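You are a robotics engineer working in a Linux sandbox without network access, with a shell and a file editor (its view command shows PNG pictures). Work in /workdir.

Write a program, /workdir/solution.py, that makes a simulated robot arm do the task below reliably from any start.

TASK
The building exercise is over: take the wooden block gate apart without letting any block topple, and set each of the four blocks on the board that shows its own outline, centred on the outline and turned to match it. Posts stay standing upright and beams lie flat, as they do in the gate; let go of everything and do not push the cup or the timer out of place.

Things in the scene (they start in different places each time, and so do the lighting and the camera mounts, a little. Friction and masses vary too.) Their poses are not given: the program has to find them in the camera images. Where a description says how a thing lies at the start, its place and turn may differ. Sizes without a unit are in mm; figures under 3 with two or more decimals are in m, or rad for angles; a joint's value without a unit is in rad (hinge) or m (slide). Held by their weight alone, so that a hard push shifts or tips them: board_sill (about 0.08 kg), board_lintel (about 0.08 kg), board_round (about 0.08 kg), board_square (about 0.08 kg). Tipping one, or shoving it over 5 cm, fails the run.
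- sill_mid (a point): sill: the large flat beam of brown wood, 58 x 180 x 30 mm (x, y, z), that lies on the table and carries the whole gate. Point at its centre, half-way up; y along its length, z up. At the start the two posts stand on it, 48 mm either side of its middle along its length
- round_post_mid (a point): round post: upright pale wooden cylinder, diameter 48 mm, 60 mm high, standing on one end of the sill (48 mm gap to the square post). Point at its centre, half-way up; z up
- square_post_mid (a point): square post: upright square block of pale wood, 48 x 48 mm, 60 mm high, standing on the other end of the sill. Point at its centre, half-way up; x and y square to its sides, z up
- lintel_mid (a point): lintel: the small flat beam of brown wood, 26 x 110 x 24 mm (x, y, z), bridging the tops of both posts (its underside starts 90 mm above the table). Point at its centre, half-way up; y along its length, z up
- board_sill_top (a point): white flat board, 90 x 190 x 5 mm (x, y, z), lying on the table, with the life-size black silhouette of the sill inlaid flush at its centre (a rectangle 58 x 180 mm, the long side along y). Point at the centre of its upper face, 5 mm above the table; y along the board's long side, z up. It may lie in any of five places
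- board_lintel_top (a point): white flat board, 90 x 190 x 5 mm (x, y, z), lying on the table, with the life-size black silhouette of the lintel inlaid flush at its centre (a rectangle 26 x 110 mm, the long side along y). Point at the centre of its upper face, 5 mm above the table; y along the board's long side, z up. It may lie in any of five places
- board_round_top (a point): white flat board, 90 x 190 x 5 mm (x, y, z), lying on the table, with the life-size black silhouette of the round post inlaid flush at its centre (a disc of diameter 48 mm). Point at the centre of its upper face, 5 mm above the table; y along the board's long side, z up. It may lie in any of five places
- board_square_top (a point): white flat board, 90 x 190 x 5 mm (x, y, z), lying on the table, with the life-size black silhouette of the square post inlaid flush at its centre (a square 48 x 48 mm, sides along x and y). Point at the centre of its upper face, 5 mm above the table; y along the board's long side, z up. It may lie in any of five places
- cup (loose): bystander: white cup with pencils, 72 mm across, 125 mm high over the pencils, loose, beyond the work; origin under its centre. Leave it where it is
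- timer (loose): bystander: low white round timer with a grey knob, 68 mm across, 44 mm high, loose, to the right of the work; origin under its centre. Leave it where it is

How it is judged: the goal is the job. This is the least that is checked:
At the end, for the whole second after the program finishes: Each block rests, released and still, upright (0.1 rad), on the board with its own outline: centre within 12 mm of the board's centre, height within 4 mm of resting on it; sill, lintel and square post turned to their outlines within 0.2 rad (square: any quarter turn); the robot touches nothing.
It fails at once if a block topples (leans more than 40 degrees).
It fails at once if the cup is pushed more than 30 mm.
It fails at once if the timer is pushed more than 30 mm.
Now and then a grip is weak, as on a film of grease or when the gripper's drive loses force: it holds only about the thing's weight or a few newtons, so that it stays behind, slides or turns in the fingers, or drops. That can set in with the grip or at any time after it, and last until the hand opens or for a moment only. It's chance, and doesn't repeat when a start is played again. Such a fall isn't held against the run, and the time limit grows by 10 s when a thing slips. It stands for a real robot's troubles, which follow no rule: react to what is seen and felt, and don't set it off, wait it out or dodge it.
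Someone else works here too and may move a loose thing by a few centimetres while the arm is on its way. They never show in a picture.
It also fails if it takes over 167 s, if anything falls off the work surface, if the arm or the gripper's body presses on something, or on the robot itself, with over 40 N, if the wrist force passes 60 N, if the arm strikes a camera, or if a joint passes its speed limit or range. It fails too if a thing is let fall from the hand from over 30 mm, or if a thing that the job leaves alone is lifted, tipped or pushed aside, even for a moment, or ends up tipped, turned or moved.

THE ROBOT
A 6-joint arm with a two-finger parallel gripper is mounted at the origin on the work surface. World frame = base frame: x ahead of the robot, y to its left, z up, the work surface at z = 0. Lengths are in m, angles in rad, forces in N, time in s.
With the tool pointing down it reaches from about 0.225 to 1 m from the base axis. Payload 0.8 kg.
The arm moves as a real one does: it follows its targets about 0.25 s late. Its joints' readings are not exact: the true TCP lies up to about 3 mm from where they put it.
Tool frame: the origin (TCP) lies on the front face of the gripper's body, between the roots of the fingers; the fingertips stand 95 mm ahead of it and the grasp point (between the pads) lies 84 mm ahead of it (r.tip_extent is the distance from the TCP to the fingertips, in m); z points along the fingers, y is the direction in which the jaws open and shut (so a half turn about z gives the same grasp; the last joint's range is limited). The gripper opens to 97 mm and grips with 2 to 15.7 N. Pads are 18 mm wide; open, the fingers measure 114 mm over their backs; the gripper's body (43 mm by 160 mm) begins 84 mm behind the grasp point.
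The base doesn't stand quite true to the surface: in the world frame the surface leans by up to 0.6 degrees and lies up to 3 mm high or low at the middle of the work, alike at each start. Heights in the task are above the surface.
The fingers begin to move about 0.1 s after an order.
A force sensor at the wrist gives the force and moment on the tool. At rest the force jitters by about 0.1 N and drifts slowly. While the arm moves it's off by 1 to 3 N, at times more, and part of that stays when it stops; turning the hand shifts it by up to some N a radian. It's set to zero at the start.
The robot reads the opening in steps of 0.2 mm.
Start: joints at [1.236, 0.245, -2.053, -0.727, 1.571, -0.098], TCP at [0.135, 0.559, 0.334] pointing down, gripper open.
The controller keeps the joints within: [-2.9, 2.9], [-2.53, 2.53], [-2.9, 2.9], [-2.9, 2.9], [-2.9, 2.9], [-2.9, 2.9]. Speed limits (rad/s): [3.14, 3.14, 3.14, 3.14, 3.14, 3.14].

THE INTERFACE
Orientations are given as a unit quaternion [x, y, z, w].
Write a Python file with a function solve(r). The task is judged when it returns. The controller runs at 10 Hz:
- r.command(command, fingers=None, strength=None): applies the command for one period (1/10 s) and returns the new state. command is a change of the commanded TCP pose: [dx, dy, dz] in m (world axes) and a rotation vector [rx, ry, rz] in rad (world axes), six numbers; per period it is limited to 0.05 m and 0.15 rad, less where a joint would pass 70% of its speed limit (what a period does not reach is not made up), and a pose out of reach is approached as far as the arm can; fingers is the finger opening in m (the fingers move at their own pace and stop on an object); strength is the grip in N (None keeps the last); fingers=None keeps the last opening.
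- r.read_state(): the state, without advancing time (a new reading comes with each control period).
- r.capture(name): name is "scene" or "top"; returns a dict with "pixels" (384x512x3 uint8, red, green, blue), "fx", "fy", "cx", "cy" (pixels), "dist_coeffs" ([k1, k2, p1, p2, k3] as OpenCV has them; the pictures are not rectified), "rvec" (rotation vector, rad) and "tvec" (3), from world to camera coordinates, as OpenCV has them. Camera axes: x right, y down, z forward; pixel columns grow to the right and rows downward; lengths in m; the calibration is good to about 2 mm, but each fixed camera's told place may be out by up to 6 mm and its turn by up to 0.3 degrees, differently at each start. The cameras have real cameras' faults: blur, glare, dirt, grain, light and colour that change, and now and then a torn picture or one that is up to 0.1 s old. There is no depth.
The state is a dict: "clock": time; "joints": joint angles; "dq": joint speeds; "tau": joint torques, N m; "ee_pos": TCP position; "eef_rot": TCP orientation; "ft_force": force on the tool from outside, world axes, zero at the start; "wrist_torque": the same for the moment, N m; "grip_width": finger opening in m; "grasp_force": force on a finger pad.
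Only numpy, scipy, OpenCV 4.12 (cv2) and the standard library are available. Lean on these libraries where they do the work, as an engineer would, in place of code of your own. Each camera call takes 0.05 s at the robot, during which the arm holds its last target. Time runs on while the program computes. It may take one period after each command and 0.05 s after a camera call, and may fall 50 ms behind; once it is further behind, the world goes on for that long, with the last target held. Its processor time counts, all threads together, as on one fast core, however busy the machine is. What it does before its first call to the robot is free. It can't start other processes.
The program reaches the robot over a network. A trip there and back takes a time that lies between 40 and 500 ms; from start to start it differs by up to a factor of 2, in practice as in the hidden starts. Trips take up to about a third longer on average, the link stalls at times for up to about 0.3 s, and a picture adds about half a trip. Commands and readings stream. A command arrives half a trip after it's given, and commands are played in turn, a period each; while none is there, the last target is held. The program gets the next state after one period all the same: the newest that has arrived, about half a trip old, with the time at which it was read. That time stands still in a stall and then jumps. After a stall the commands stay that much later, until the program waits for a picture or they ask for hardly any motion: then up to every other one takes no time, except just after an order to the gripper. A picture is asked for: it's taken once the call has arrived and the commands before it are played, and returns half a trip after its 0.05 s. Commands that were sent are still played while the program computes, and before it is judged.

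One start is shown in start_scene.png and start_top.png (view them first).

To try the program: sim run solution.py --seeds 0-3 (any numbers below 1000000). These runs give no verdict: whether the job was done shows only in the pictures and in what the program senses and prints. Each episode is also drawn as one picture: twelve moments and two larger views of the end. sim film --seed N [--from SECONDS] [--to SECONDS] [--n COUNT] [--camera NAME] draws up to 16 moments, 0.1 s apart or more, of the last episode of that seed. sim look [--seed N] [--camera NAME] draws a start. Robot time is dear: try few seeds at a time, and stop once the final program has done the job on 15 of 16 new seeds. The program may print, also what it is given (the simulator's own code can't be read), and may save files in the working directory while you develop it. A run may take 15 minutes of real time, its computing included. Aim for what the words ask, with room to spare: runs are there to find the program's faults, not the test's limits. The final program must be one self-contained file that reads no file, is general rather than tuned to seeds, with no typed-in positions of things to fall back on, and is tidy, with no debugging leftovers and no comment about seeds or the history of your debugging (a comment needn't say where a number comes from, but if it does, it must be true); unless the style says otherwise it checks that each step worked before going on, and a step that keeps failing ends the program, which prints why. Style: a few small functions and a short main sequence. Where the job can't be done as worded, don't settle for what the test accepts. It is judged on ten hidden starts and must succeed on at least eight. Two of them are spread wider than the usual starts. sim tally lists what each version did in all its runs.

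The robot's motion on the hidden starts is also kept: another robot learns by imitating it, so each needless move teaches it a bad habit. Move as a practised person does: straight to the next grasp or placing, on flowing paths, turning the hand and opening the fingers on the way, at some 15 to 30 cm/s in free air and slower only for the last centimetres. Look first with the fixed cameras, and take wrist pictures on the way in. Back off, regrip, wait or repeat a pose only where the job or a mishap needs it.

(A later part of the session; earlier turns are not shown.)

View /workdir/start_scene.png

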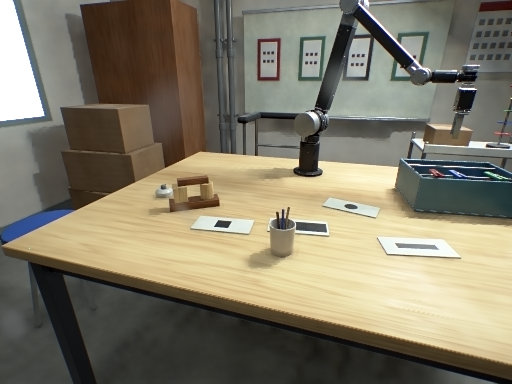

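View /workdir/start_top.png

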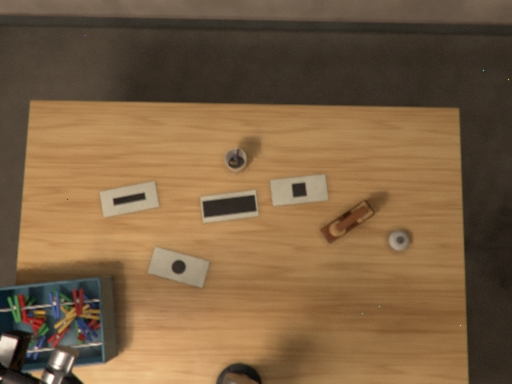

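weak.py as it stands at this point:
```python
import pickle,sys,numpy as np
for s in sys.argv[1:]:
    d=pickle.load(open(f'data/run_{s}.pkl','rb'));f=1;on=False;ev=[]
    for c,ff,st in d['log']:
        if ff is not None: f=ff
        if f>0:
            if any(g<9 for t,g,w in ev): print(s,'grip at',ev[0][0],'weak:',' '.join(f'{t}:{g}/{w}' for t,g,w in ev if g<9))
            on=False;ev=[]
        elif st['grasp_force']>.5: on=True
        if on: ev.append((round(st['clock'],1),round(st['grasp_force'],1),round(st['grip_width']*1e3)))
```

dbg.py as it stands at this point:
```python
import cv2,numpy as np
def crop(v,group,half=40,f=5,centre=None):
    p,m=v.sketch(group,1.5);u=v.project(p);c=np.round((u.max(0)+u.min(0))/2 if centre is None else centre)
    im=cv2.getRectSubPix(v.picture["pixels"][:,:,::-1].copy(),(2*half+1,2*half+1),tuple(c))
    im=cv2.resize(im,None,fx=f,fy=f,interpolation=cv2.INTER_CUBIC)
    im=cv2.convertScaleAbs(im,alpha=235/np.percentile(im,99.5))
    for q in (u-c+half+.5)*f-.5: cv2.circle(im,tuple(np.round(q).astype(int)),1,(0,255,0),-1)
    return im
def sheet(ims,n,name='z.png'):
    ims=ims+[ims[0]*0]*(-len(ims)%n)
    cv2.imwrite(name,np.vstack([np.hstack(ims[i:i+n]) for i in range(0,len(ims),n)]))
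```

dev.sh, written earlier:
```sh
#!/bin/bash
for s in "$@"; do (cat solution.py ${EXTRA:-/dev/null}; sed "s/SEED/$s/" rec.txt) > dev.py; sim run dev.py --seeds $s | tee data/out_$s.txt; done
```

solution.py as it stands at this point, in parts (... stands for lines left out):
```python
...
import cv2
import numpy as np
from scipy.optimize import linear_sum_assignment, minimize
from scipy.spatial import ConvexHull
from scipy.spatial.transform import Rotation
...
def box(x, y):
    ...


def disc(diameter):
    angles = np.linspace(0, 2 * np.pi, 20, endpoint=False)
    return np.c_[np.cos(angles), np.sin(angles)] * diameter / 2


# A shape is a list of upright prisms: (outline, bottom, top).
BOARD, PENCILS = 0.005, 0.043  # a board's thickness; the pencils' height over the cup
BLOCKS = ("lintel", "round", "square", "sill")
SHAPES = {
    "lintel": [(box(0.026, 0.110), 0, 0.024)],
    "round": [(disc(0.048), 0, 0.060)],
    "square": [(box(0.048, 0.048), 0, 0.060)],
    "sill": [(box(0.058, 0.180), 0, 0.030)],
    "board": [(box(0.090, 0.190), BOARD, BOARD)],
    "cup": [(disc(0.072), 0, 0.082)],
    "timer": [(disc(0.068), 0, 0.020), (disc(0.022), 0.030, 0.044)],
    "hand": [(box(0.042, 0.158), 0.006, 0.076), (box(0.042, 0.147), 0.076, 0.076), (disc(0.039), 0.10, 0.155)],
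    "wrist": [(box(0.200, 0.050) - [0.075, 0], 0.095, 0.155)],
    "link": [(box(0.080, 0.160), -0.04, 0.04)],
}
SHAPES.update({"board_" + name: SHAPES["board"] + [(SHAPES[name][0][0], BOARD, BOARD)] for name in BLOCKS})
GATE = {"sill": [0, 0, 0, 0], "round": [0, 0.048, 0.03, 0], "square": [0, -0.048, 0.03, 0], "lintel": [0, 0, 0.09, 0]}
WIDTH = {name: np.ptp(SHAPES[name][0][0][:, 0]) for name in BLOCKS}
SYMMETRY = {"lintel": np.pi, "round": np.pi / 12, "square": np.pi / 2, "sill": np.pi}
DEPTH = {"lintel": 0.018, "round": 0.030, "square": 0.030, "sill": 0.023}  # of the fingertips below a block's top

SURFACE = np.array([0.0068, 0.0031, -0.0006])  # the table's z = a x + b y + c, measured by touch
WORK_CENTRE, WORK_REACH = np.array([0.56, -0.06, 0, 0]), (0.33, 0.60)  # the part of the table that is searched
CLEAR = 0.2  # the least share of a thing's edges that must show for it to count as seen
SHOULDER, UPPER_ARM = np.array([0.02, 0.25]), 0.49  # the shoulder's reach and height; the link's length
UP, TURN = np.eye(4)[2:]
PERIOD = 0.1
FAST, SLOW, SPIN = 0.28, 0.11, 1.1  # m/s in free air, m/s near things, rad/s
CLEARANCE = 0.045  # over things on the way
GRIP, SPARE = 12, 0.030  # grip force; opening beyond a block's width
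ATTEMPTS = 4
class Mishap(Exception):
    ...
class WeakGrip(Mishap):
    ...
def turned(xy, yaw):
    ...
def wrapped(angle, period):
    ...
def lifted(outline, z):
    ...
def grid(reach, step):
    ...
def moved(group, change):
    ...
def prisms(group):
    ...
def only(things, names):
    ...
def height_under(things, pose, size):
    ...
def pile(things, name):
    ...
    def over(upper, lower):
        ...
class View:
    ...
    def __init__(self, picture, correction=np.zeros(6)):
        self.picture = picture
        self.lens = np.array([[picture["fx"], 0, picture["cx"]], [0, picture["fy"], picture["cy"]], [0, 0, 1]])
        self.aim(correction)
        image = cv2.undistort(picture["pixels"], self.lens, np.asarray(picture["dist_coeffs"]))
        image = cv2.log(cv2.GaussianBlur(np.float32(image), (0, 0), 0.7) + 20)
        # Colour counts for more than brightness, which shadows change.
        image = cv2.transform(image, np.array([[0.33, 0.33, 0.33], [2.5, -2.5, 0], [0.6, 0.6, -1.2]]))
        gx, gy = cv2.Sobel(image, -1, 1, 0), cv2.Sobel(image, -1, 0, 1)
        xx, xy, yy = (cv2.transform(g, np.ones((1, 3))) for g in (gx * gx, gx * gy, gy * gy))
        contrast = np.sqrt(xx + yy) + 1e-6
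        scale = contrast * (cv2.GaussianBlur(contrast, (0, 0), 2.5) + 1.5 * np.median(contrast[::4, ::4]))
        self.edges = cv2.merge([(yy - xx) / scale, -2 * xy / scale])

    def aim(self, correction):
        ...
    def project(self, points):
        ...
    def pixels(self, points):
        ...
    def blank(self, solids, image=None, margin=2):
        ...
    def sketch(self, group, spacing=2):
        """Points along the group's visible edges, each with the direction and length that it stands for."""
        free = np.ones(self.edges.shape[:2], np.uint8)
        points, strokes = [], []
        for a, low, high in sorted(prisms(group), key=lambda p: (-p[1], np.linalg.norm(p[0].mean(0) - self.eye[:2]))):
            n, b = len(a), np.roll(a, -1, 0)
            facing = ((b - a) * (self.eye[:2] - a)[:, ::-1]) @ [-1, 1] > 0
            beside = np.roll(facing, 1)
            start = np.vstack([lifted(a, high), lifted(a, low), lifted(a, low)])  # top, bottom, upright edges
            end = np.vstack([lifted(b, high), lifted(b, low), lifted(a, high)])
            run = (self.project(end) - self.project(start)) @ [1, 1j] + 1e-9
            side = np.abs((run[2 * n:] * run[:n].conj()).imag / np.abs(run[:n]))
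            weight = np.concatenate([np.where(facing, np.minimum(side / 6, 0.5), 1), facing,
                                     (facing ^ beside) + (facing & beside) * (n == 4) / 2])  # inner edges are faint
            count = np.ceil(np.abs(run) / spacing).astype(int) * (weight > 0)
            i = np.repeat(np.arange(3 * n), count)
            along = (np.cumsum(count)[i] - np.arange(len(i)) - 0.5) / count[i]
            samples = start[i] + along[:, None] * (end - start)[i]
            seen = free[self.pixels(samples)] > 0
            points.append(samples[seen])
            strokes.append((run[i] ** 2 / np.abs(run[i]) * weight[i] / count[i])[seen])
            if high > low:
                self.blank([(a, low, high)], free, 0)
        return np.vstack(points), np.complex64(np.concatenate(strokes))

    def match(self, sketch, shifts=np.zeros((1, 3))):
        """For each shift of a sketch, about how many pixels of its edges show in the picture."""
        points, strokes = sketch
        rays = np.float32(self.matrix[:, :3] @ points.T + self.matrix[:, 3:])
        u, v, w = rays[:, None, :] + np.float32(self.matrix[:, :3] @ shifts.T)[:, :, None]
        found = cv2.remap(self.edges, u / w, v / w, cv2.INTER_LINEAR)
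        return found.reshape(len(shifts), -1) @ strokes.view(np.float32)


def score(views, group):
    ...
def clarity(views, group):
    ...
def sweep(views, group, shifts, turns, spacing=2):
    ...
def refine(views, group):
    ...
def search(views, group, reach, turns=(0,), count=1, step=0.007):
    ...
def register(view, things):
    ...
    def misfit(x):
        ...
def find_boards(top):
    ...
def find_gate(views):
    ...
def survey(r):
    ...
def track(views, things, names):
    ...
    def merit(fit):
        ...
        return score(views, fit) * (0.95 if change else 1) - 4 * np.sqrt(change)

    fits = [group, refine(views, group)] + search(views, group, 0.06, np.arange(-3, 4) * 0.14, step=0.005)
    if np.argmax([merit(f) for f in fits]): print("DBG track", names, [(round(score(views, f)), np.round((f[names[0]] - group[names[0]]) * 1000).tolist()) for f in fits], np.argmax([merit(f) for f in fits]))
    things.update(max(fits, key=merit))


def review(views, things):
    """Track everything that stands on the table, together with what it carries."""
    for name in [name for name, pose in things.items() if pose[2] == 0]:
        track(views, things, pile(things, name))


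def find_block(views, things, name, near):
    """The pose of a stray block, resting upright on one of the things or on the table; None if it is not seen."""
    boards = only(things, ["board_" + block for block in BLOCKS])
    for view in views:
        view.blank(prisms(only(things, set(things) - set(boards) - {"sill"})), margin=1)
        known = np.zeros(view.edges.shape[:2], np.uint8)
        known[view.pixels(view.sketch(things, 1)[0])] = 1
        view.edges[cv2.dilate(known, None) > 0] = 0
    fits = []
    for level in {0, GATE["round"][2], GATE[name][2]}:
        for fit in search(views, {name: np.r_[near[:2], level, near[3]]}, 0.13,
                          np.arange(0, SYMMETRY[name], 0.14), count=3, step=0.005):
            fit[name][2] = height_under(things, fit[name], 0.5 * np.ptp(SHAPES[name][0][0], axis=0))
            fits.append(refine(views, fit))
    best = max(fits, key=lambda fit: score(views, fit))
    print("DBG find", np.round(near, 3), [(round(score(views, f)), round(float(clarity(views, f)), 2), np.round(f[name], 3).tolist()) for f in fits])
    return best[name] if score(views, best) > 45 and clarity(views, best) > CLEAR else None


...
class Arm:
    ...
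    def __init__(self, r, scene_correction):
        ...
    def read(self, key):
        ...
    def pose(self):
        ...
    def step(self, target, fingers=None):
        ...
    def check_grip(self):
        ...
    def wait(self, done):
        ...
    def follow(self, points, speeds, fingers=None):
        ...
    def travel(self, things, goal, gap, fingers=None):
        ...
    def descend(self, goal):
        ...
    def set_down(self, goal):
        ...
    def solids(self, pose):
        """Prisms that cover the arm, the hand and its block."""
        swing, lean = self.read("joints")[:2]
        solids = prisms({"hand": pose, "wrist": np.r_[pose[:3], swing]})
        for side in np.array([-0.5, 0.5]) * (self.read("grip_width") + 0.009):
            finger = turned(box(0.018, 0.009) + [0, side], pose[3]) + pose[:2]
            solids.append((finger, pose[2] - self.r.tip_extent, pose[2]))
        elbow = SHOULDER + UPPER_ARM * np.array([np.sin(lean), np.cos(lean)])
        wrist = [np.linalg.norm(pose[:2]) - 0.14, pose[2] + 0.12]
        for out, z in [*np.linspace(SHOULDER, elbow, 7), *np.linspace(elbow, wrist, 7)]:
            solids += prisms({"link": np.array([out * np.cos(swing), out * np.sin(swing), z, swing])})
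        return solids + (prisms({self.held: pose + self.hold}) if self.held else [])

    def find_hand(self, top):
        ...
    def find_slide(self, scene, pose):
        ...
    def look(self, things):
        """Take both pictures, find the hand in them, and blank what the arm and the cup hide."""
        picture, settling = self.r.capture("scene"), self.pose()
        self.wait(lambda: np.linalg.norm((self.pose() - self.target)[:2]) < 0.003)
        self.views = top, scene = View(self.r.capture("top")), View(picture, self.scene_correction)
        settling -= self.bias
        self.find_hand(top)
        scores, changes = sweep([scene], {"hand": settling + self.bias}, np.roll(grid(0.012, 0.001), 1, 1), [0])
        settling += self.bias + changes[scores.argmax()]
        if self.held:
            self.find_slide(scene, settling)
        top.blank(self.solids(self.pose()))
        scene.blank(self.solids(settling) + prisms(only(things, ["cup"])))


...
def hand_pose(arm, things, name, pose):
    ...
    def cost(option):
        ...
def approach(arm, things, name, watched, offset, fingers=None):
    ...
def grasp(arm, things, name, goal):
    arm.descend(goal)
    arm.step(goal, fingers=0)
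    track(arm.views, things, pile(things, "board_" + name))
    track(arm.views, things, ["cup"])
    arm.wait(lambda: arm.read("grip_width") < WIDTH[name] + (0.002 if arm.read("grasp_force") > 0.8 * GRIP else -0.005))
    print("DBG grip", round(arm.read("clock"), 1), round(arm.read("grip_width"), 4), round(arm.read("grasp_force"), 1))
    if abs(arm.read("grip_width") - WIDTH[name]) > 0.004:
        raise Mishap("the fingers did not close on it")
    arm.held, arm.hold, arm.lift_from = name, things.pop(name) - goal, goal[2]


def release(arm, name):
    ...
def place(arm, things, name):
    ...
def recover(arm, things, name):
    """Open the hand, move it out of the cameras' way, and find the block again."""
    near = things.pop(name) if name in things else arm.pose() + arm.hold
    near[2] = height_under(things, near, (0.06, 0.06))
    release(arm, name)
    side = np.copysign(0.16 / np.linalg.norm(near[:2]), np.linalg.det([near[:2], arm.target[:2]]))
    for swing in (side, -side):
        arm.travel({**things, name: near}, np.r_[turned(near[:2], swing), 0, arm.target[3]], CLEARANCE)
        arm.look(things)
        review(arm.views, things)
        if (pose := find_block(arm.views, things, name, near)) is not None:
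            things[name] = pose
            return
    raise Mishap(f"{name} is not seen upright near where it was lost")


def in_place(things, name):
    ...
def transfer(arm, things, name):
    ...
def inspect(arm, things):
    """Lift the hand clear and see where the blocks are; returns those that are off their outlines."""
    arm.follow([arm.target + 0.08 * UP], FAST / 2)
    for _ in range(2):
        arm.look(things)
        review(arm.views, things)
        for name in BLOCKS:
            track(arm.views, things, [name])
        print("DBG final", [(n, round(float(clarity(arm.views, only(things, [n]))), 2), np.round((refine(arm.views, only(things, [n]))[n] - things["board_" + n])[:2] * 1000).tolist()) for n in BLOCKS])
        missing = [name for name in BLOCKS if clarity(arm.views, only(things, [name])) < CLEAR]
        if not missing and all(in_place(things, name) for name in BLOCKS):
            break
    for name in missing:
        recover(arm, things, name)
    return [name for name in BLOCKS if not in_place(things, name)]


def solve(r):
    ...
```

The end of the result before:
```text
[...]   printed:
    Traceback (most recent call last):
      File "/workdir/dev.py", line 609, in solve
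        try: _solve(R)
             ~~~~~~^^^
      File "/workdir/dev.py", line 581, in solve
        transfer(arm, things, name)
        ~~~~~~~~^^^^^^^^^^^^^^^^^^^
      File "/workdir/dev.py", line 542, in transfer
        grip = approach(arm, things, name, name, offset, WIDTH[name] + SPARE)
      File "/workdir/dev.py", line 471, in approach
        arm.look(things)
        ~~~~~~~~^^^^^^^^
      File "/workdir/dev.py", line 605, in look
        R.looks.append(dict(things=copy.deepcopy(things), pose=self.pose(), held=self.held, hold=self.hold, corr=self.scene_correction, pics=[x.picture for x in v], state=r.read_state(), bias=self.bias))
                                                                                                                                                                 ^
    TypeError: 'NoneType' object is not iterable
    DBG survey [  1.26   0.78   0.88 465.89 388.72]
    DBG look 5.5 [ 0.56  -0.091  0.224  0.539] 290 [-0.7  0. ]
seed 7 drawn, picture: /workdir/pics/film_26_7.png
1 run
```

```bash
cd /workdir; sed -i 's/for x in v\]/for x in self.views]/' rec.txt; ./dev.sh 3;  python3 weak.py 3
```

```text
seed 3: ran (45.24 s, 1.32 s of it while the program computed)
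  peaks (forces smoothed over 0.04 s; joint_speed as a share of its limit): {'wrist_N': 7.33, 'joint_speed': 0.32}; upsets: ['board_sill was moved 25 mm at 3.3 s']
  printed:
    DBG survey [  1.16   0.62   1.01 532.58 494.63]
    DBG look 5.7 [ 0.518 -0.331  0.224  1.977] 270 [ 2.1 -1.4]
    DBG grip 7.2 0.0261 11.9
    DBG look 9.7 [ 0.628 -0.16   0.121  1.585] 193 [ 2.1 -2.1]
    DBG slide -1 48 48
    DBG touch 11.0 [0.4 0.2 1.2 0. ] 0.8
    DBG look 13.7 [ 0.499 -0.287  0.212  1.715] 264 [ 2.1 -2.1]
    DBG grip 15.3 0.0477 12.0
    DBG look 19.1 [0.594 0.285 0.157 1.801] 232 [ 0.  -2.1]
    DBG slide -2 26 26
    DBG touch 20.5 [0.3 1.1 1.4 0.6] 2.5
    DBG look 25.0 [ 0.536 -0.375  0.212  1.977] 277 [ 2.1 -2.1]
    DBG grip 26.7 0.0482 11.9
    DBG look 30.6 [0.434 0.279 0.157 1.463] 241 [ 0.  -2.8]
    DBG slide 1 35 35
    DBG touch 31.8 [ 0.2  0.7  1.6 -0. ] 1.0
    DBG look 36.2 [ 0.518 -0.331  0.145  1.977] 259 [ 2.1 -2.1]
    DBG track ['board_sill'] [(256, [0.0, 0.0, 0.0, 0.0]), (398, [4.0, 14.0, 0.0, 0.0]), (588, [-13.0, 21.0, 0.0, -10.0])] 2
    DBG grip 37.7 0.0581 12.0
    DBG look 40.6 [0.444 0.004 0.127 1.395] 203 [ 2.1 -2.8]
    DBG slide 3 148 144
    DBG touch 41.6 [-0.5  0.3  1.4  0. ] 1.0
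    DBG look 43.6 [0.444 0.004 0.187 1.395] 214 [ 2.1 -2.8]
    DBG final [('lintel', 1.01, [-3.0, 2.0]), ('round', 0.96, [-1.0, 0.0]), ('square', 0.78, [0.0, -1.0]), ('sill', 1.18, [-3.0, -1.0])]
    All four blocks are seen on their outlines.
seed 3 drawn, picture: /workdir/pics/film_27_3.png
1 run
```

```bash
cd /workdir; ./dev.sh 5 6 7 9;  python3 weak.py 5 6 7 9
cat > fin.py <<'E'
import pickle,sys
from solution import *
from dbg import *
ims=[]
for s in sys.argv[1:]:
    d=pickle.load(open(f'data/run_{s}.pkl','rb'));L=d['looks'][-1];T=d['things']
    for v in (View(L['pics'][0]),View(L['pics'][1],L['corr'])):
        for n in BLOCKS: ims.append(crop(v,{'board':T['board_'+n],n:T['board_'+n]+BOARD*UP},31,4))
sheet(ims,8)
E
python3 fin.py 3 5 6 7 9
```

View /workdir/z.png

```text
seed 5: ran (46.52 s, 1.38 s of it while the program computed)
  peaks (forces smoothed over 0.04 s; joint_speed as a share of its limit): {'wrist_N': 8.46, 'joint_speed': 0.29}
  printed:
    DBG survey [  1.28   0.8    0.81 530.61 491.82]
    DBG look 6.1 [ 0.59  -0.154  0.224  1.933] 265 [-2.1  3.5]
    DBG grip 7.7 0.0258 12.0
    DBG look 10.6 [0.486 0.071 0.121 1.429] 219 [-0.7  2.1]
    DBG slide 0 73 73
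    DBG touch 11.6 [0.1 0.2 1.7 0.1] 0.8
    DBG look 15.1 [ 0.607 -0.199  0.212  1.409] 264 [-1.4  4.2]
    DBG grip 16.9 0.0477 12.0
    DBG look 20.4 [0.697 0.159 0.157 1.473] 260 [-1.4  1.4]
    DBG slide -1 52 52
    DBG touch 22.2 [0.8 0.4 1.4 0. ] 2.8
    DBG look 25.9 [ 0.573 -0.109  0.212  1.933] 275 [-2.1  2.8]
    DBG grip 27.7 0.049 11.7
    DBG look 30.4 [ 0.474 -0.326  0.157  1.345] 249 [-0.7  4.2]
    DBG slide 1 39 39
    DBG touch 32.1 [ 0.5 -0.   1.3 -0. ] 0.6
    DBG look 35.5 [ 0.59  -0.154  0.145  1.933] 262 [-2.1  2.8]
    DBG grip 37.0 0.0581 12.0
    DBG look 40.9 [0.509 0.375 0.127 1.343] 298 [0.  2.1]
    DBG slide 1 156 156
    DBG touch 42.5 [1.1 0.9 1.6 0.1] 0.3
    DBG look 44.8 [0.509 0.375 0.187 1.343] 330 [-0.7  2.1]
    DBG final [('lintel', 1.1, [-1.0, 1.0]), ('round', 0.96, [0.0, 1.0]), ('square', 0.79, [0.0, 0.0]), ('sill', 1.1, [0.0, -1.0])]
    All four blocks are seen on their outlines.
seed 5 drawn, picture: /workdir/pics/film_28_5.png
1 run
seed 6: ran (47.24 s, 1.32 s of it while the program computed)
  peaks (forces smoothed over 0.04 s; joint_speed as a share of its limit): {'wrist_N': 7.22, 'joint_speed': 0.22}
  printed:
    DBG survey [  1.02   0.56   0.88 516.34 368.76]
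    DBG look 6.0 [ 0.648 -0.201  0.224  1.469] 205 [0.  0.7]
    DBG grip 7.6 0.0261 11.9
    DBG look 11.6 [0.552 0.338 0.121 1.747] 179 [-4.9 -1.4]
    DBG slide -1 96 96
    DBG touch 12.9 [0.2 0.7 1.5 0. ] 1.5
    DBG look 17.7 [ 0.643 -0.249  0.212  1.731] 218 [-1.4  0. ]
    DBG grip 19.5 0.0477 12.0
    DBG look 22.3 [ 0.432 -0.348  0.157  1.721] 205 [-0.7 -1.4]
    DBG slide 3 48 48
    DBG touch 23.6 [-0.1 -0.2  1.4  0. ] 1.1
    DBG look 27.4 [ 0.653 -0.153  0.212  1.469] 209 [-2.1  0.7]
    DBG grip 29.1 0.0482 11.9
    DBG look 31.8 [ 0.446 -0.07   0.157  1.545] 205 [-1.4 -2.1]
    DBG slide 3 72 70
    DBG touch 33.0 [0.2 0.3 1.5 0.4] 0.7
    DBG look 36.7 [ 0.648 -0.201  0.145  1.469] 196 [-2.1  0.7]
    DBG grip 38.1 0.0581 12.3
    DBG look 41.9 [0.417 0.27  0.127 1.485] 176 [-4.2 -2.8]
    DBG slide 1 179 179
    DBG touch 43.1 [-0.1  0.2  1.5  0.2] 0.8
    DBG look 45.5 [0.417 0.27  0.187 1.485] 220 [-4.2 -2.1]
    DBG track ['cup'] [(53, [0.0, 0.0, 0.0, 0.0]), (66, [5.0, 1.0, 0.0, 46.0]), (66, [5.0, 1.0, 0.0, 360.0])] 1
    DBG final [('lintel', 1.0, [0.0, 0.0]), ('round', 0.89, [1.0, 0.0]), ('square', 0.83, [1.0, 1.0]), ('sill', 1.13, [1.0, 2.0])]
    All four blocks are seen on their outlines.
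seed 6 drawn, picture: /workdir/pics/film_29_6.png
1 run
seed 7: ran (45.09 s, 1.3 s of it while the program computed)
  peaks (forces smoothed over 0.04 s; joint_speed as a share of its limit): {'wrist_N': 7.28, 'joint_speed': 0.51}
  printed:
    DBG survey [  1.26   0.78   0.88 465.89 388.72]
    DBG look 5.5 [ 0.56  -0.091  0.224  0.539] 289 [-0.7  0. ]
    DBG track ['sill', 'round', 'square', 'lintel'] [(263, [0.0, 0.0, 0.0, 0.0]), (281, [0.0, 0.0, 0.0, -10.0]), (281, [0.0, 0.0, 0.0, -10.0])] 1
    DBG track ['cup'] [(56, [0.0, 0.0, 0.0, 0.0]), (99, [14.0, 4.0, 0.0, 94.0]), (99, [14.0, 3.0, 0.0, 26.0])] 2
    DBG grip 7.1 0.0261 11.9
    DBG look 10.6 [0.58  0.371 0.121 1.463] 283 [-3.5 -0.7]
    DBG slide -1 78 78
    DBG touch 11.7 [-0.3  0.8  1.5  0.9] 1.7
    DBG look 15.6 [ 0.602 -0.067  0.212  1.053] 274 [-0.7  0.7]
    DBG grip 17.3 0.0477 12.0
    DBG look 20.2 [ 0.617 -0.349  0.157  1.073] 286 [1.4 2.8]
    DBG slide 0 18 18
    DBG touch 22.0 [0.5 0.1 1.2 0.1] 2.9
    DBG look 25.5 [ 0.519 -0.116  0.212  0.529] 290 [ 0.  -0.7]
    DBG grip 27.2 0.048 12.0
    DBG look 30.4 [0.436 0.302 0.157 0.244] 304 [-2.8 -1.4]
    DBG slide 2 41 41
    DBG touch 31.6 [-0.4  0.8  1.6 -0. ] 1.3
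    DBG look 35.4 [ 0.56  -0.091  0.145  0.529] 277 [-0.7  0.7]
    DBG grip 37.0 0.0581 12.0
    DBG look 40.0 [ 0.39  -0.347  0.127  1.735] 257 [2.1 0.7]
    DBG slide 3 122 120
    DBG touch 41.3 [ 0.9 -0.6  1.7 -0.1] -0.7
    DBG look 43.4 [ 0.39  -0.347  0.187  1.735] 289 [1.4 0. ]
    DBG track ['sill'] [(235, [0.0, 0.0, 0.0, 0.0]), (259, [-2.0, -4.0, 0.0, -10.0]), (259, [-2.0, -4.0, 0.0, 0.0])] 2
    DBG final [('lintel', 1.13, [-1.0, -2.0]), ('round', 1.0, [0.0, -1.0]), ('square', 0.83, [-1.0, 0.0]), ('sill', 1.29, [-2.0, -4.0])]
    All four blocks are seen on their outlines.
seed 7 drawn, picture: /workdir/pics/film_30_7.png
1 run
seed 9: ran (45.35 s, 1.22 s of it while the program computed)
  peaks (forces smoothed over 0.04 s; joint_speed as a share of its limit): {'wrist_N': 7.53, 'joint_speed': 0.51}; upsets: ['board_sill was moved 22 mm at 38.7 s']
  printed:
    DBG survey [9.9000e-01 2.9000e-01 8.1000e-01 3.0826e+02 2.3834e+02]
    DBG look 4.8 [ 0.481  0.059  0.224 -0.221] 204 [7.7 4.9]
    DBG grip 6.3 0.0263 11.8
    DBG look 9.6 [ 0.48  -0.326  0.121 -1.786] 166 [7.  4.9]
    DBG slide 0 46 46
    DBG touch 11.0 [-0.  -0.2  1.1 -0.8] 0.9
    DBG look 14.7 [ 0.527  0.048  0.212 -0.744] 191 [7.  3.5]
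    DBG grip 16.4 0.0477 12.0
    DBG look 18.7 [ 0.66   0.155  0.157 -0.645] 173 [7.  3.5]
    DBG slide 0 69 69
    DBG touch 20.7 [ 0.4  0.3  0.6 -0. ] 0.6
    DBG look 24.1 [ 0.434  0.07   0.212 -0.221] 225 [7.7 4.9]
    DBG grip 25.7 0.049 11.7
    square: the grip is weak
    DBG grip 27.5 0.048 12.0
    DBG look 30.7 [ 0.641 -0.219  0.157  0.116] 203 [7.  5.6]
    DBG slide -1 52 52
    DBG touch 32.1 [ 0.4  0.1  1.2 -0. ] 0.3
    DBG look 35.8 [ 0.481  0.059  0.145 -0.221] 212 [8.4 4.9]
    DBG grip 37.3 0.0581 12.0
    DBG look 40.1 [ 0.461  0.345  0.127 -1.361] 208 [6.3 4.2]
    DBG slide 1 184 184
    DBG touch 41.5 [ 0.1  0.9  1.2 -0. ] 0.8
    DBG look 43.6 [ 0.461  0.345  0.186 -1.361] 217 [6.3 4.2]
    DBG track ['board_sill', 'sill'] [(320, [0.0, 0.0, 0.0, 0.0]), (355, [4.0, -4.0, 0.0, 26.0]), (342, [4.0, -5.0, 0.0, -50.0])] 1
    DBG final [('lintel', 0.85, [1.0, -2.0]), ('round', 0.95, [0.0, 0.0]), ('square', 0.73, [1.0, -1.0]), ('sill', 1.05, [1.0, 0.0])]
    All four blocks are seen on their outlines.
seed 9 drawn, picture: /workdir/pics/film_31_9.png
1 run
5 grip at 36.9 weak: 36.9:1.4/59
9 grip at 25.7 weak: 25.9:7.1/48
```

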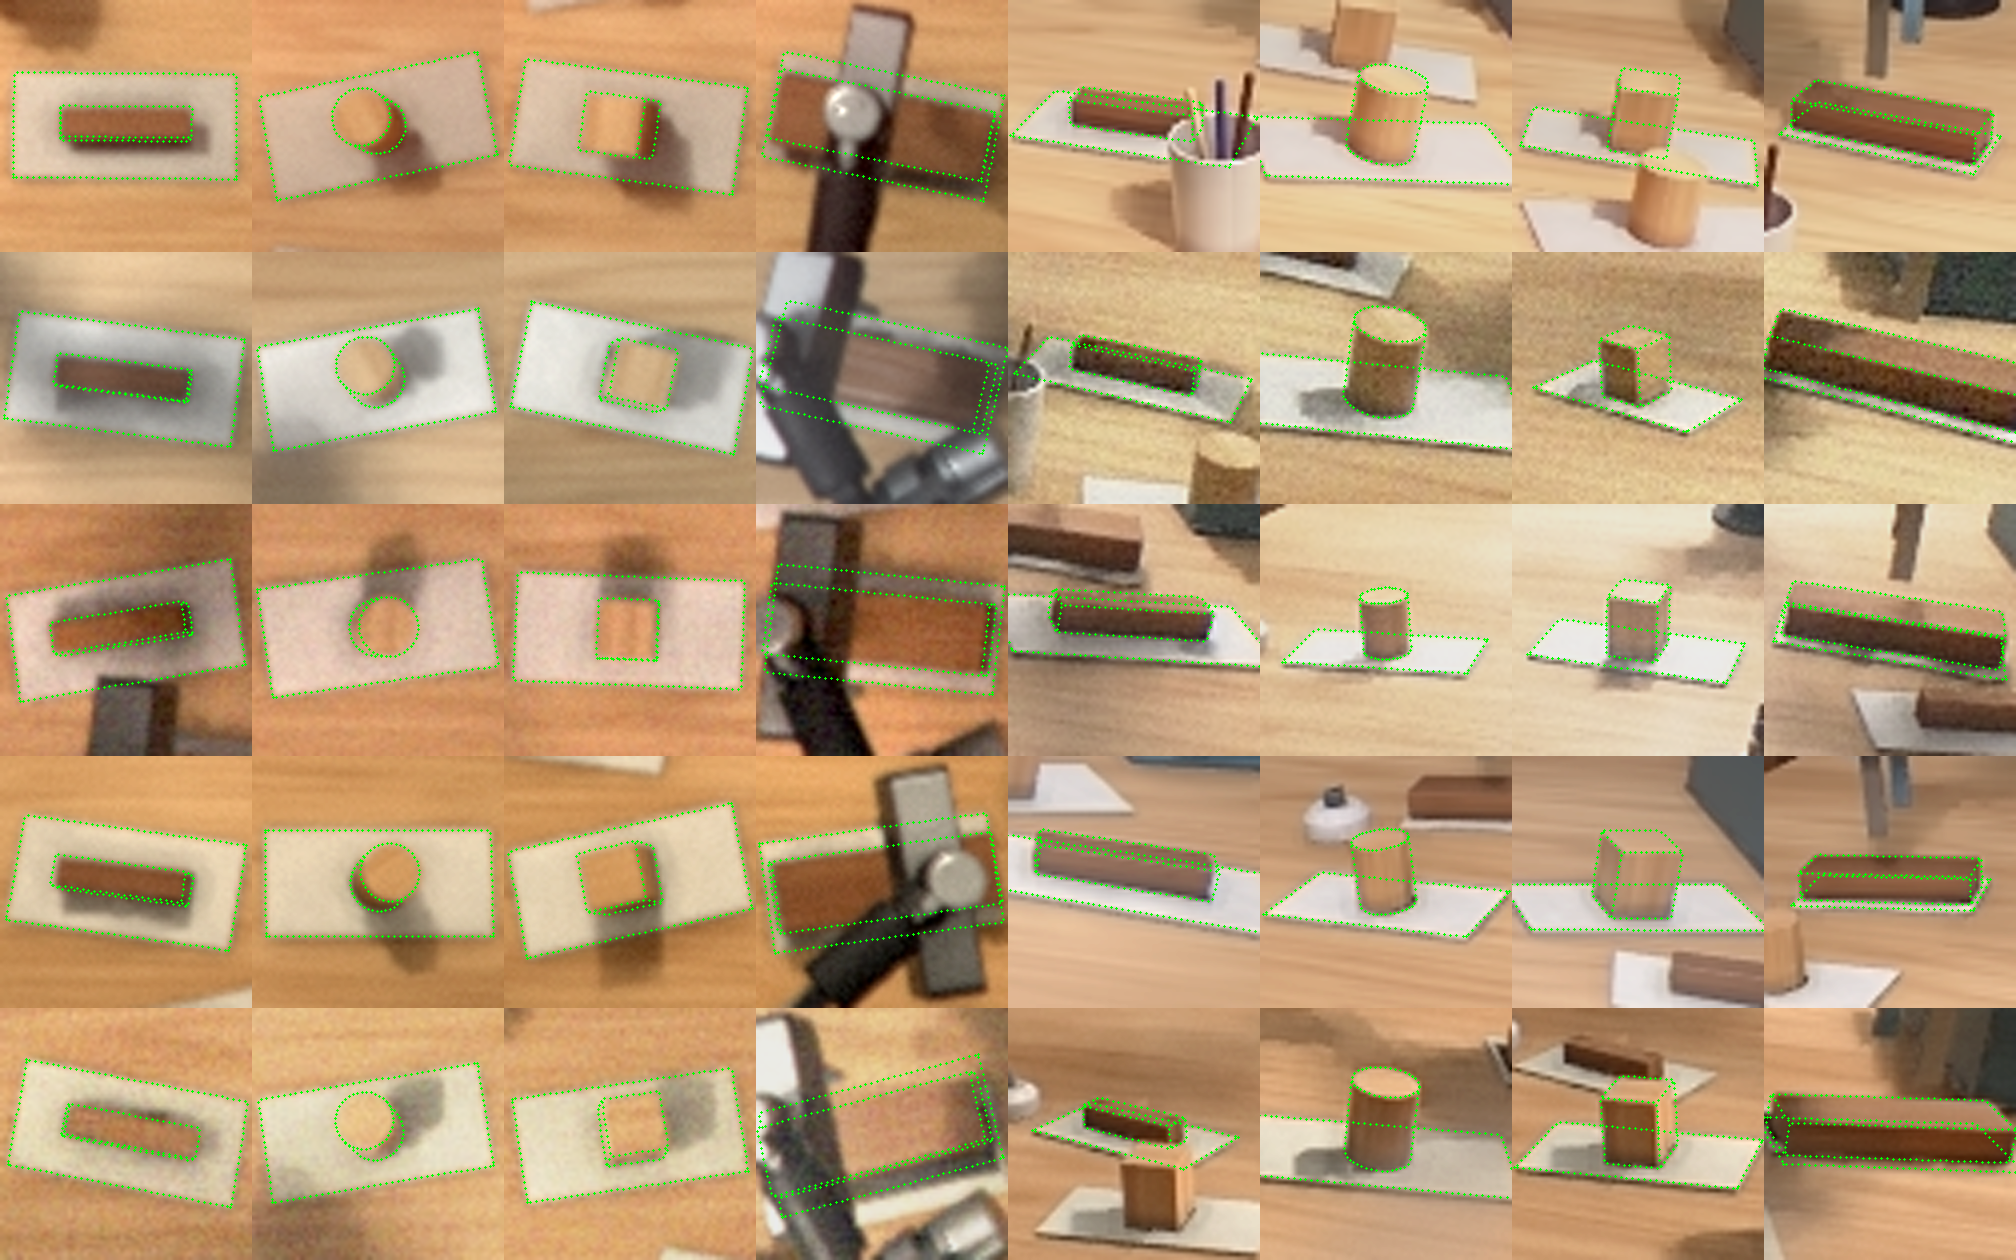

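```bash
cd /workdir; cat > replay.py <<'E'
import pickle
from solution import *
class Fake:
    tip_extent=.0954
    def __init__(s,d,L):
        s.p={n:(p,st) for n,p,st in d['pics'] for q in L['pics'] if p is q};s.st=s.p['top'][1]
    def read_state(s): return s.st
    def capture(s,n): s.st=s.p[n][1]; return s.p[n][0]
    def command(s,*a,**k): return s.st
def load(seed): return pickle.load(open(f'data/run_{seed}.pkl','rb'))
def arm_at(d,k):
    import io,contextlib
    L=d['looks'][k];a=Arm(Fake(d,L),L['corr']);a.held,a.hold,a.bias=L['held'],L['hold'],L['bias'];a.target=a.pose()
    T={n:p.copy() for n,p in L['things'].items()}
    with contextlib.redirect_stdout(io.StringIO()): a.look(T)
    return a,T
E
cat > t8.py <<'E'
from replay import *
from dbg import *
d=load(9);ims=[]
for k in (-2,-1):
    a,T=arm_at(d,k);g=only(T,['board_sill'])
    for vs in (a.views,a.views[:1],a.views[1:]):
        s,c=sweep(vs,g,grid(.06,.002),np.arange(-8,9)*.05)
        print(k,score(vs,g),s.max(),c[s.argmax()])
    for v in a.views:
        ims.append(crop(v,g,50,4))
        px=v.picture['pixels'].copy();px[~v.edges.any(2)]//=3;v.picture=dict(pixels=px);ims.append(crop(v,g,50,4))
sheet(ims,4)
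E
python3 t8.py
```

View /workdir/z.png

```text
-2 135.55609 152.07047 [-0.018 -0.01   0.     0.   ]
-2 19.230894 30.330448 [ 0.002 -0.014  0.     0.05 ]
-2 116.325195 137.14616 [ 0.056 -0.006  0.     0.   ]
-1 287.98956 300.06403 [0.004 0.002 0.    0.   ]
-1 43.869507 54.868076 [ 0.018 -0.01   0.    -0.2  ]
-1 244.12004 259.74313 [ 0.     0.012  0.    -0.05 ]
```

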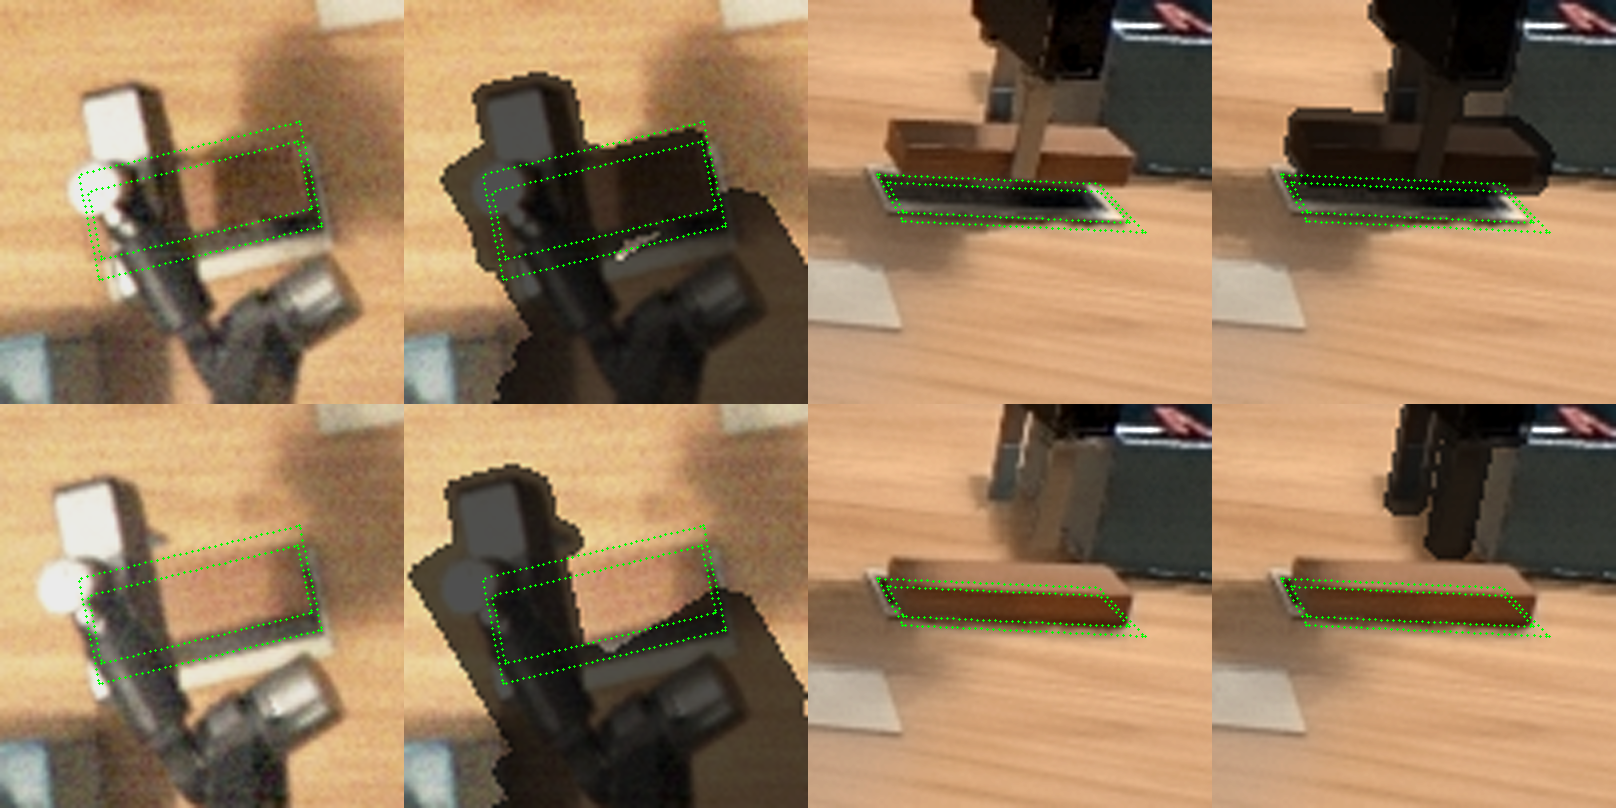

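```bash
cd /workdir; cp solution.py v2.py; cat > ed.py <<'E'
class Ed:
    def __init__(s,src): s.s=open(src).read()
    def __call__(s,a,b):
        assert s.s.count(a)==1,(s.s.count(a),a)
        s.s=s.s.replace(a,b)
    def save(s): open('solution.py','w').write(s.s)
E
cat > edit2.py <<'E'
from ed import Ed
rep=Ed('v2.py')
rep('''# A shape is a list of upright prisms: (outline, bottom, top).''','''# A shape is a list of upright prisms: (outline, bottom, top). One without height is a border in a flat
# face, which is whiter to the left of its outline than to the right.''')
rep('''[(SHAPES[name][0][0], BOARD, BOARD)]''','''[(SHAPES[name][0][0][::-1], BOARD, BOARD)]''')
rep('''        # Colour counts''','''        blue = np.ascontiguousarray(image[:, :, 2])  # tells white from both wood and black
        # Colour counts''')
rep('''        self.edges = cv2.merge([(yy - xx) / scale, -2 * xy / scale])''','''        bx, by = cv2.Sobel(blue, -1, 1, 0), cv2.Sobel(blue, -1, 0, 1)
        rise = cv2.magnitude(bx, by) + 1e-6
        level = cv2.GaussianBlur(rise, (0, 0), 2.5) + 1.5 * np.median(rise[::4, ::4])
        self.edges = cv2.merge([(yy - xx) / scale, -2 * xy / scale, -by / level, bx / level])''')
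rep('''            count = np.ceil''','''            if high == low:
                weight = np.arange(3 * n) < n
            count = np.ceil''')
rep('''            strokes.append((run[i] ** 2 / np.abs(run[i]) * weight[i] / count[i])[seen])
            if high > low:
                self.blank([(a, low, high)], free, 0)
''','''            stroke = (run[i] * weight[i] / count[i])[seen]
            if high == low:
                strokes.append(np.outer(stroke, [0, 1]))
            else:
                strokes.append(np.outer(stroke ** 2 / np.abs(stroke), [1, 0]))
                self.blank([(a, low, high)], free, 0)
''')
rep('''strokes.view(np.float32)''','''strokes.view(np.float32).ravel()''')
rep('''    "wrist": [(box(0.200, 0.050) - [0.075, 0], 0.095, 0.155)],
    "link": [(box(0.080, 0.160), -0.04, 0.04)],
''','''    "wrist": [(box(0.120, 0.040) - [0.06, 0], 0.10, 0.14), (box(0.060, 0.120) - [0.135, 0.04], 0.09, 0.15)],
    "forearm": [(box(0.070, 0.050) + [0, 0.015], -0.03, 0.03)],
    "elbow": [(box(0.100, 0.130) + [0, 0.055], -0.04, 0.04)],
    "upper arm": [(box(0.080, 0.060) + [0, 0.07], -0.04, 0.04)],
''')
rep('''        for out, z in [*np.linspace(SHOULDER, elbow, 7), *np.linspace(elbow, wrist, 7)]:
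            solids += prisms({"link": np.array([out * np.cos(swing), out * np.sin(swing), z, swing])})
''','''        links = {"upper arm": np.linspace(SHOULDER, elbow, 7), "elbow": [elbow], "forearm": np.linspace(elbow, wrist, 7)}
        for link, places in links.items():
            for out, z in places:
                solids += prisms({link: np.array([out * np.cos(swing), out * np.sin(swing), z, swing])})
''')
rep.save()
E
python3 edit2.py; cat > t9.py <<'E'
from replay import *
from dbg import *
ims=[]
for s,k in ((9,-2),(5,1),(5,3),(6,3),(6,5),(7,3),(3,-1),(4,3),(0,0)):
    a,T=arm_at(load(s),k);v=a.views[0]
    im=cv2.resize(cv2.convertScaleAbs(v.picture['pixels'][120:,30:460,::-1],alpha=1.3),None,fx=1.5,fy=1.5)
    m=cv2.resize(np.uint8(~v.edges.any(2))[120:,30:460],None,fx=1.5,fy=1.5)
    cv2.drawContours(im,cv2.findContours(m,cv2.RETR_LIST,cv2.CHAIN_APPROX_NONE)[0],-1,(0,255,0));ims.append(im)
sheet(ims,3)
E
python3 t8.py; python3 t9.py
```

View /workdir/z.png

```text
-2 -154.47726 199.43817 [-0.018 -0.012  0.     0.   ]
-2 -59.009693 61.044846 [-0.016 -0.01   0.     0.   ]
-2 -95.46757 140.21213 [-0.018 -0.012  0.     0.   ]
-1 13.141438 89.30368 [-0.012  0.056  0.     0.   ]
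-1 -51.67026 75.85103 [ 0.022 -0.004  0.    -0.05 ]
-1 64.8117 110.048256 [-0.01  0.05  0.    0.  ]
```

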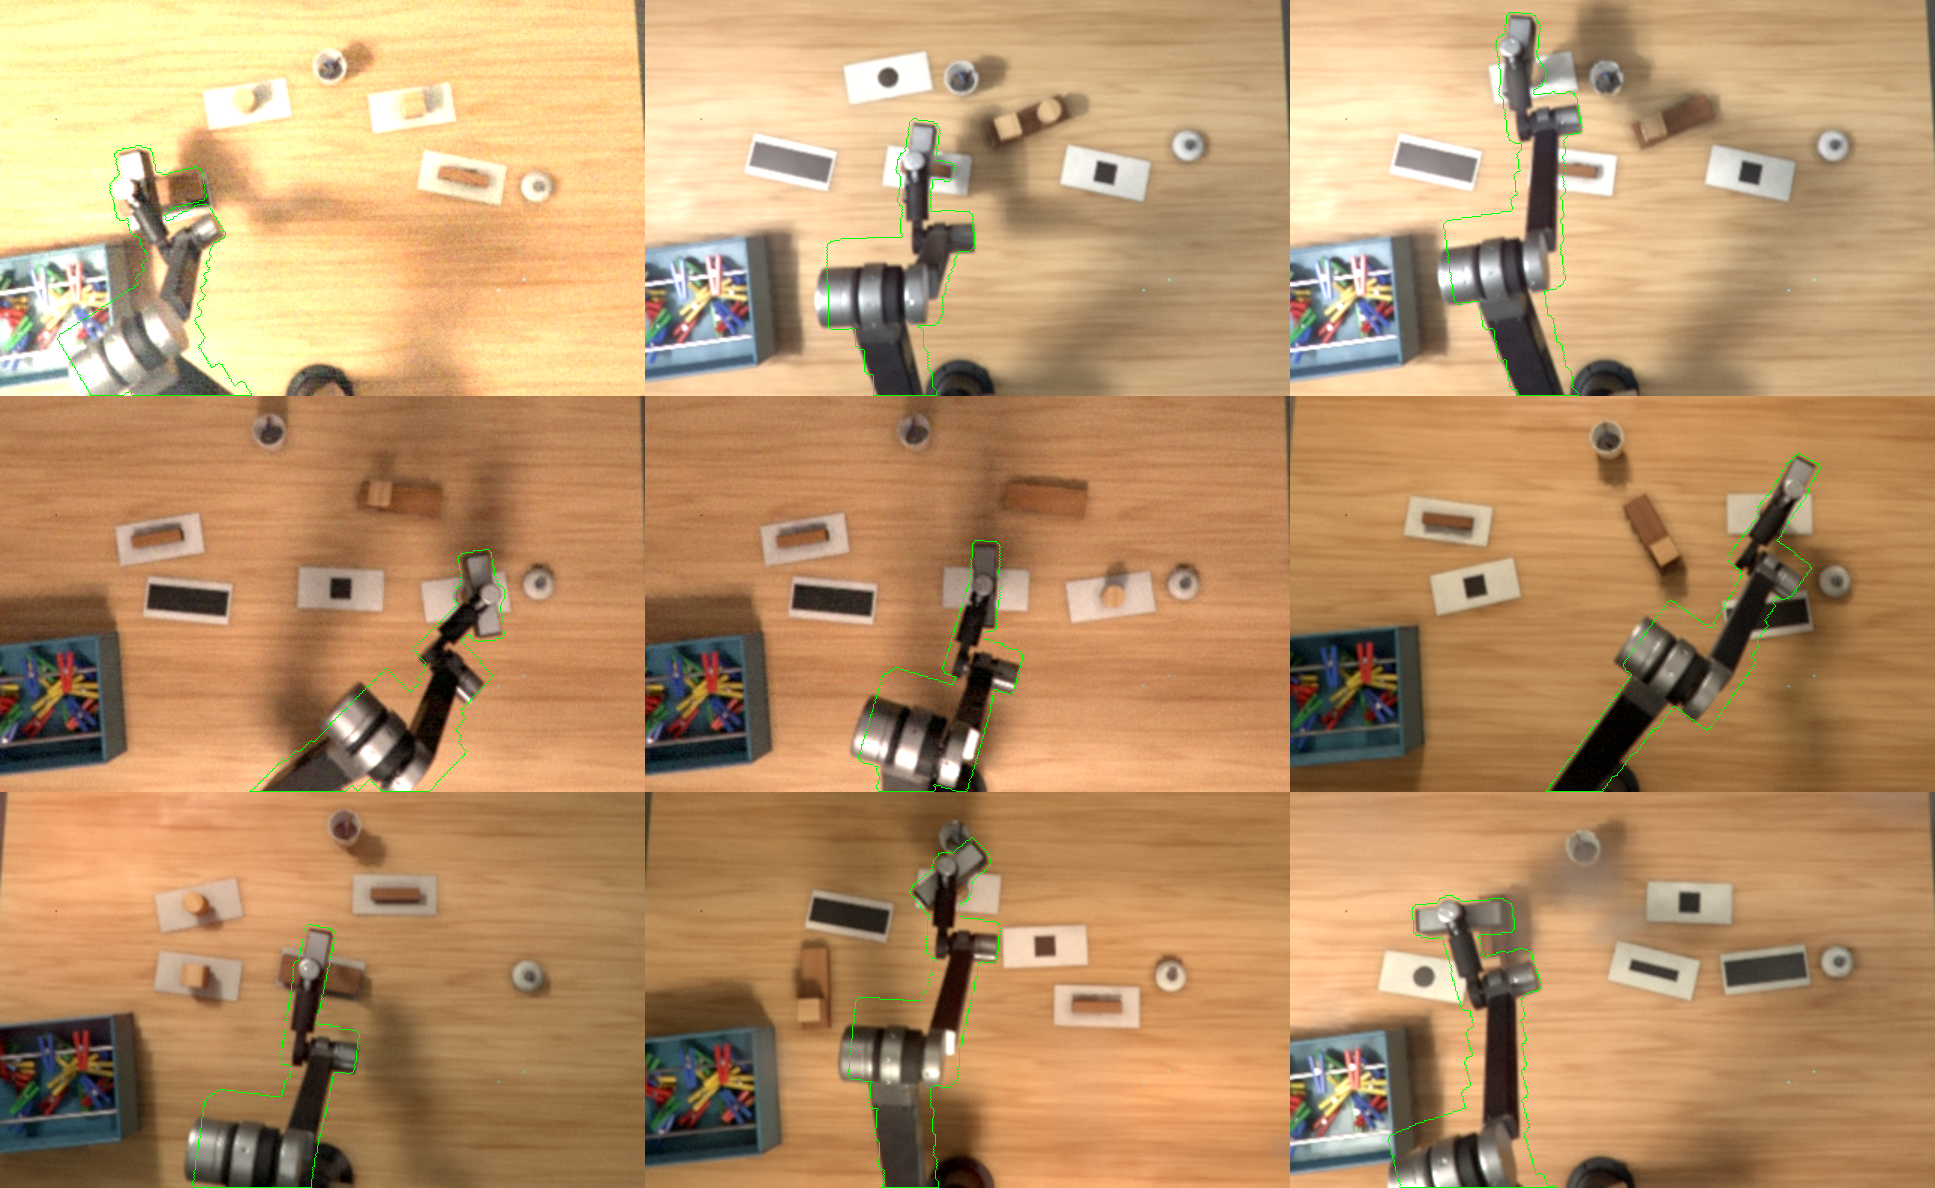

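```bash
cd /workdir; cp solution.py v3.py; cat > edit3.py <<'E'
from ed import Ed
rep=Ed('v3.py')
rep('box(0.070, 0.050) + [0, 0.015]','box(0.070, 0.040) + [0, 0.005]')
rep('box(0.100, 0.130) + [0, 0.055]','box(0.080, 0.140) + [0, 0.065]')
s=rep.s
rep(s[s.index('def review('):s.index('def find_block')],'''def review(views, things):
    """Track the blocks, then the boards by what shows around them; returns the blocks that are not seen."""
    for name in BLOCKS:
        track(views, things, [name])
    unseen = [name for name in BLOCKS if clarity(views, only(things, [name])) < CLEAR]
    for view in views:
        view.blank(prisms(only(things, BLOCKS)))
    for name in BLOCKS:
        track(views, things, ["board_" + name])
    return unseen


''')
rep('''        review(arm.views, things)
        if (pose''','''        if (pose''')
rep('''        review(arm.views, things)
        for name in BLOCKS:
            track(arm.views, things, [name])
''','''''')
rep('''        missing = [name for name in BLOCKS if clarity(arm.views, only(things, [name])) < CLEAR]
        if not''','''        missing = review(arm.views, things)
        if not''')
rep('''        scene.blank(self.solids(settling) + prisms(only(things, ["cup"])))''','''        scene.blank(self.solids(settling))
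        track(self.views, things, ["cup"])
        scene.blank(prisms(only(things, ["cup"])))''')
rep('''    track(arm.views, things, pile(things, "board_" + name))
    track(arm.views, things, ["cup"])
''','''    if len(names := pile(things, "board_" + name)) == 1:
        track(arm.views, things, names)
''')
rep.save()
E
python3 edit3.py; cat > stress.py <<'E'
from replay import *
import sys,io,contextlib,time,solution
solution.print=lambda *a,**k:None
rng=np.random.default_rng(0);np.set_printoptions(precision=0,suppress=True,linewidth=200)
def kick():
    a=rng.uniform(0,6.28);r=rng.uniform(.015,.045);return np.array([r*np.cos(a),r*np.sin(a),0,rng.uniform(-.15,.15)])
def err(a,b): return np.linalg.norm((a-b)[:2])*1e3
for s in sys.argv[1:]:
    d=load(s);n=len(d['looks'])
    for k,L in enumerate(d['looks']):
        L['things'].pop('pencils',None);L['things'].pop(L['held'],None)
    for k,L in enumerate(d['looks']):
        t=time.time();a,T=arm_at(d,k);t=time.time()-t
        if err(T['cup'],L['things']['cup'])>0 or err(a.bias,L['bias'])>2: print(s,k,'cup/bias',err(T['cup'],L['things']['cup']),a.bias*1e3,L['bias']*1e3)
        if k==n-1:
            U=dict(T);un=review(a.views,U);e0={m:round(err(U[m],T[m])) for m in T if err(U[m],T[m])>0};bad=[]
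            for i in range(6):
                a,_=arm_at(d,k);V={m:p+kick() for m,p in U.items()};review(a.views,V)
                bad+=[(m,round(err(V[m],U[m]))) for m in U if m not in('cup','timer') and err(V[m],U[m])>4.5]
            print(s,'final',un,e0,bad);continue
        w='board_'+a.held if a.held else max((b for b in BLOCKS if err(T[b],a.pose())<18),key=lambda b:T[b][2],default=None)
        if w is None: continue
        def run(U):
            if len(p:=pile(U,w))>1: track(a.views,U,p)
            track(a.views,U,[w]);return U
        U=run(dict(T));e0=err(U[w],T[w])
        e=np.array([err(run({**U,**moved(only(U,pile(U,w)),kick())})[w],U[w]) for i in range(8)])
        if e0>3 or e.max()>4: print(s,k,w,round(e0),e,round(score(a.views,only(U,[w]))))
print('look time',t)
E
OMP_NUM_THREADS=1 python3 stress.py 0 2 3 4 5 6 7 9
```

```text
0 final [] {} [('board_sill', 94), ('board_sill', 73), ('board_sill', 94), ('board_sill', 94)]
2 2 cup/bias 0.0 [6. 4. 0. 0.] [8. 4. 0. 0.]
2 7 board_sill 19 [0. 0. 0. 0. 0. 0. 0. 0.] 321
2 final [] {'board_sill': 4, 'round': 5, 'lintel': 4} [('board_sill', 119), ('board_sill', 98), ('board_sill', 30), ('board_sill', 87)]
3 7 cup/bias 0.0 [ 1. -1.  0.  0.] [ 2. -3.  0.  0.]
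3 8 cup/bias 0.0 [1. 0. 0. 0.] [ 2. -3.  0.  0.]
3 final [] {'board_sill': 66} [('board_sill', 79), ('board_sill', 69), ('board_sill', 13), ('board_sill', 86), ('board_sill', 78)]
4 0 cup/bias 0.0 [-4.  0.  0.  0.] [-4.  3.  0.  0.]
4 1 cup/bias 0.0 [-6.  4.  0.  0.] [-2.  3.  0.  0.]
4 6 cup/bias 0.0 [-3. -1.  0.  0.] [-3.  1.  0.  0.]
4 final [] {} [('board_sill', 21), ('board_sill', 31), ('board_sill', 70)]
5 final [] {'board_sill': 3} [('board_sill', 37)]
6 0 cup/bias 0.0 [-2. -1.  0.  0.] [0. 1. 0. 0.]
6 6 cup/bias 0.0 [-3. -1.  0.  0.] [-2.  1.  0.  0.]
6 final [] {} [('board_sill', 34), ('board_sill', 87), ('board_sill', 66), ('board_sill', 37)]
7 1 cup/bias 14.653668482670113 [-3. -1.  0.  0.] [-4. -1.  0.  0.]
7 2 cup/bias 13.926952286843003 [-1.  1.  0.  0.] [-1.  1.  0.  0.]
7 3 cup/bias 14.16615685357186 [0. 1. 0. 0.] [1. 3. 0. 0.]
7 4 cup/bias 14.653668482670113 [1. 0. 0. 0.] [ 0. -1.  0.  0.]
7 5 cup/bias 14.16615685357186 [-3. -1.  0.  0.] [-3. -1.  0.  0.]
7 6 cup/bias 13.926952286843003 [0. 1. 0. 0.] [-1.  1.  0.  0.]
7 final [] {} [('board_sill', 6)]
9 6 sill 0 [4. 4. 4. 4. 4. 4. 4. 4.] 146
9 7 board_sill 21 [0. 0. 0. 0. 0. 0. 0. 0.] 192
9 final [] {'board_sill': 36, 'sill': 6} [('board_sill', 85), ('board_sill', 29), ('board_sill', 20), ('board_sill', 78), ('board_sill', 79)]
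look time 0.05718684196472168
```

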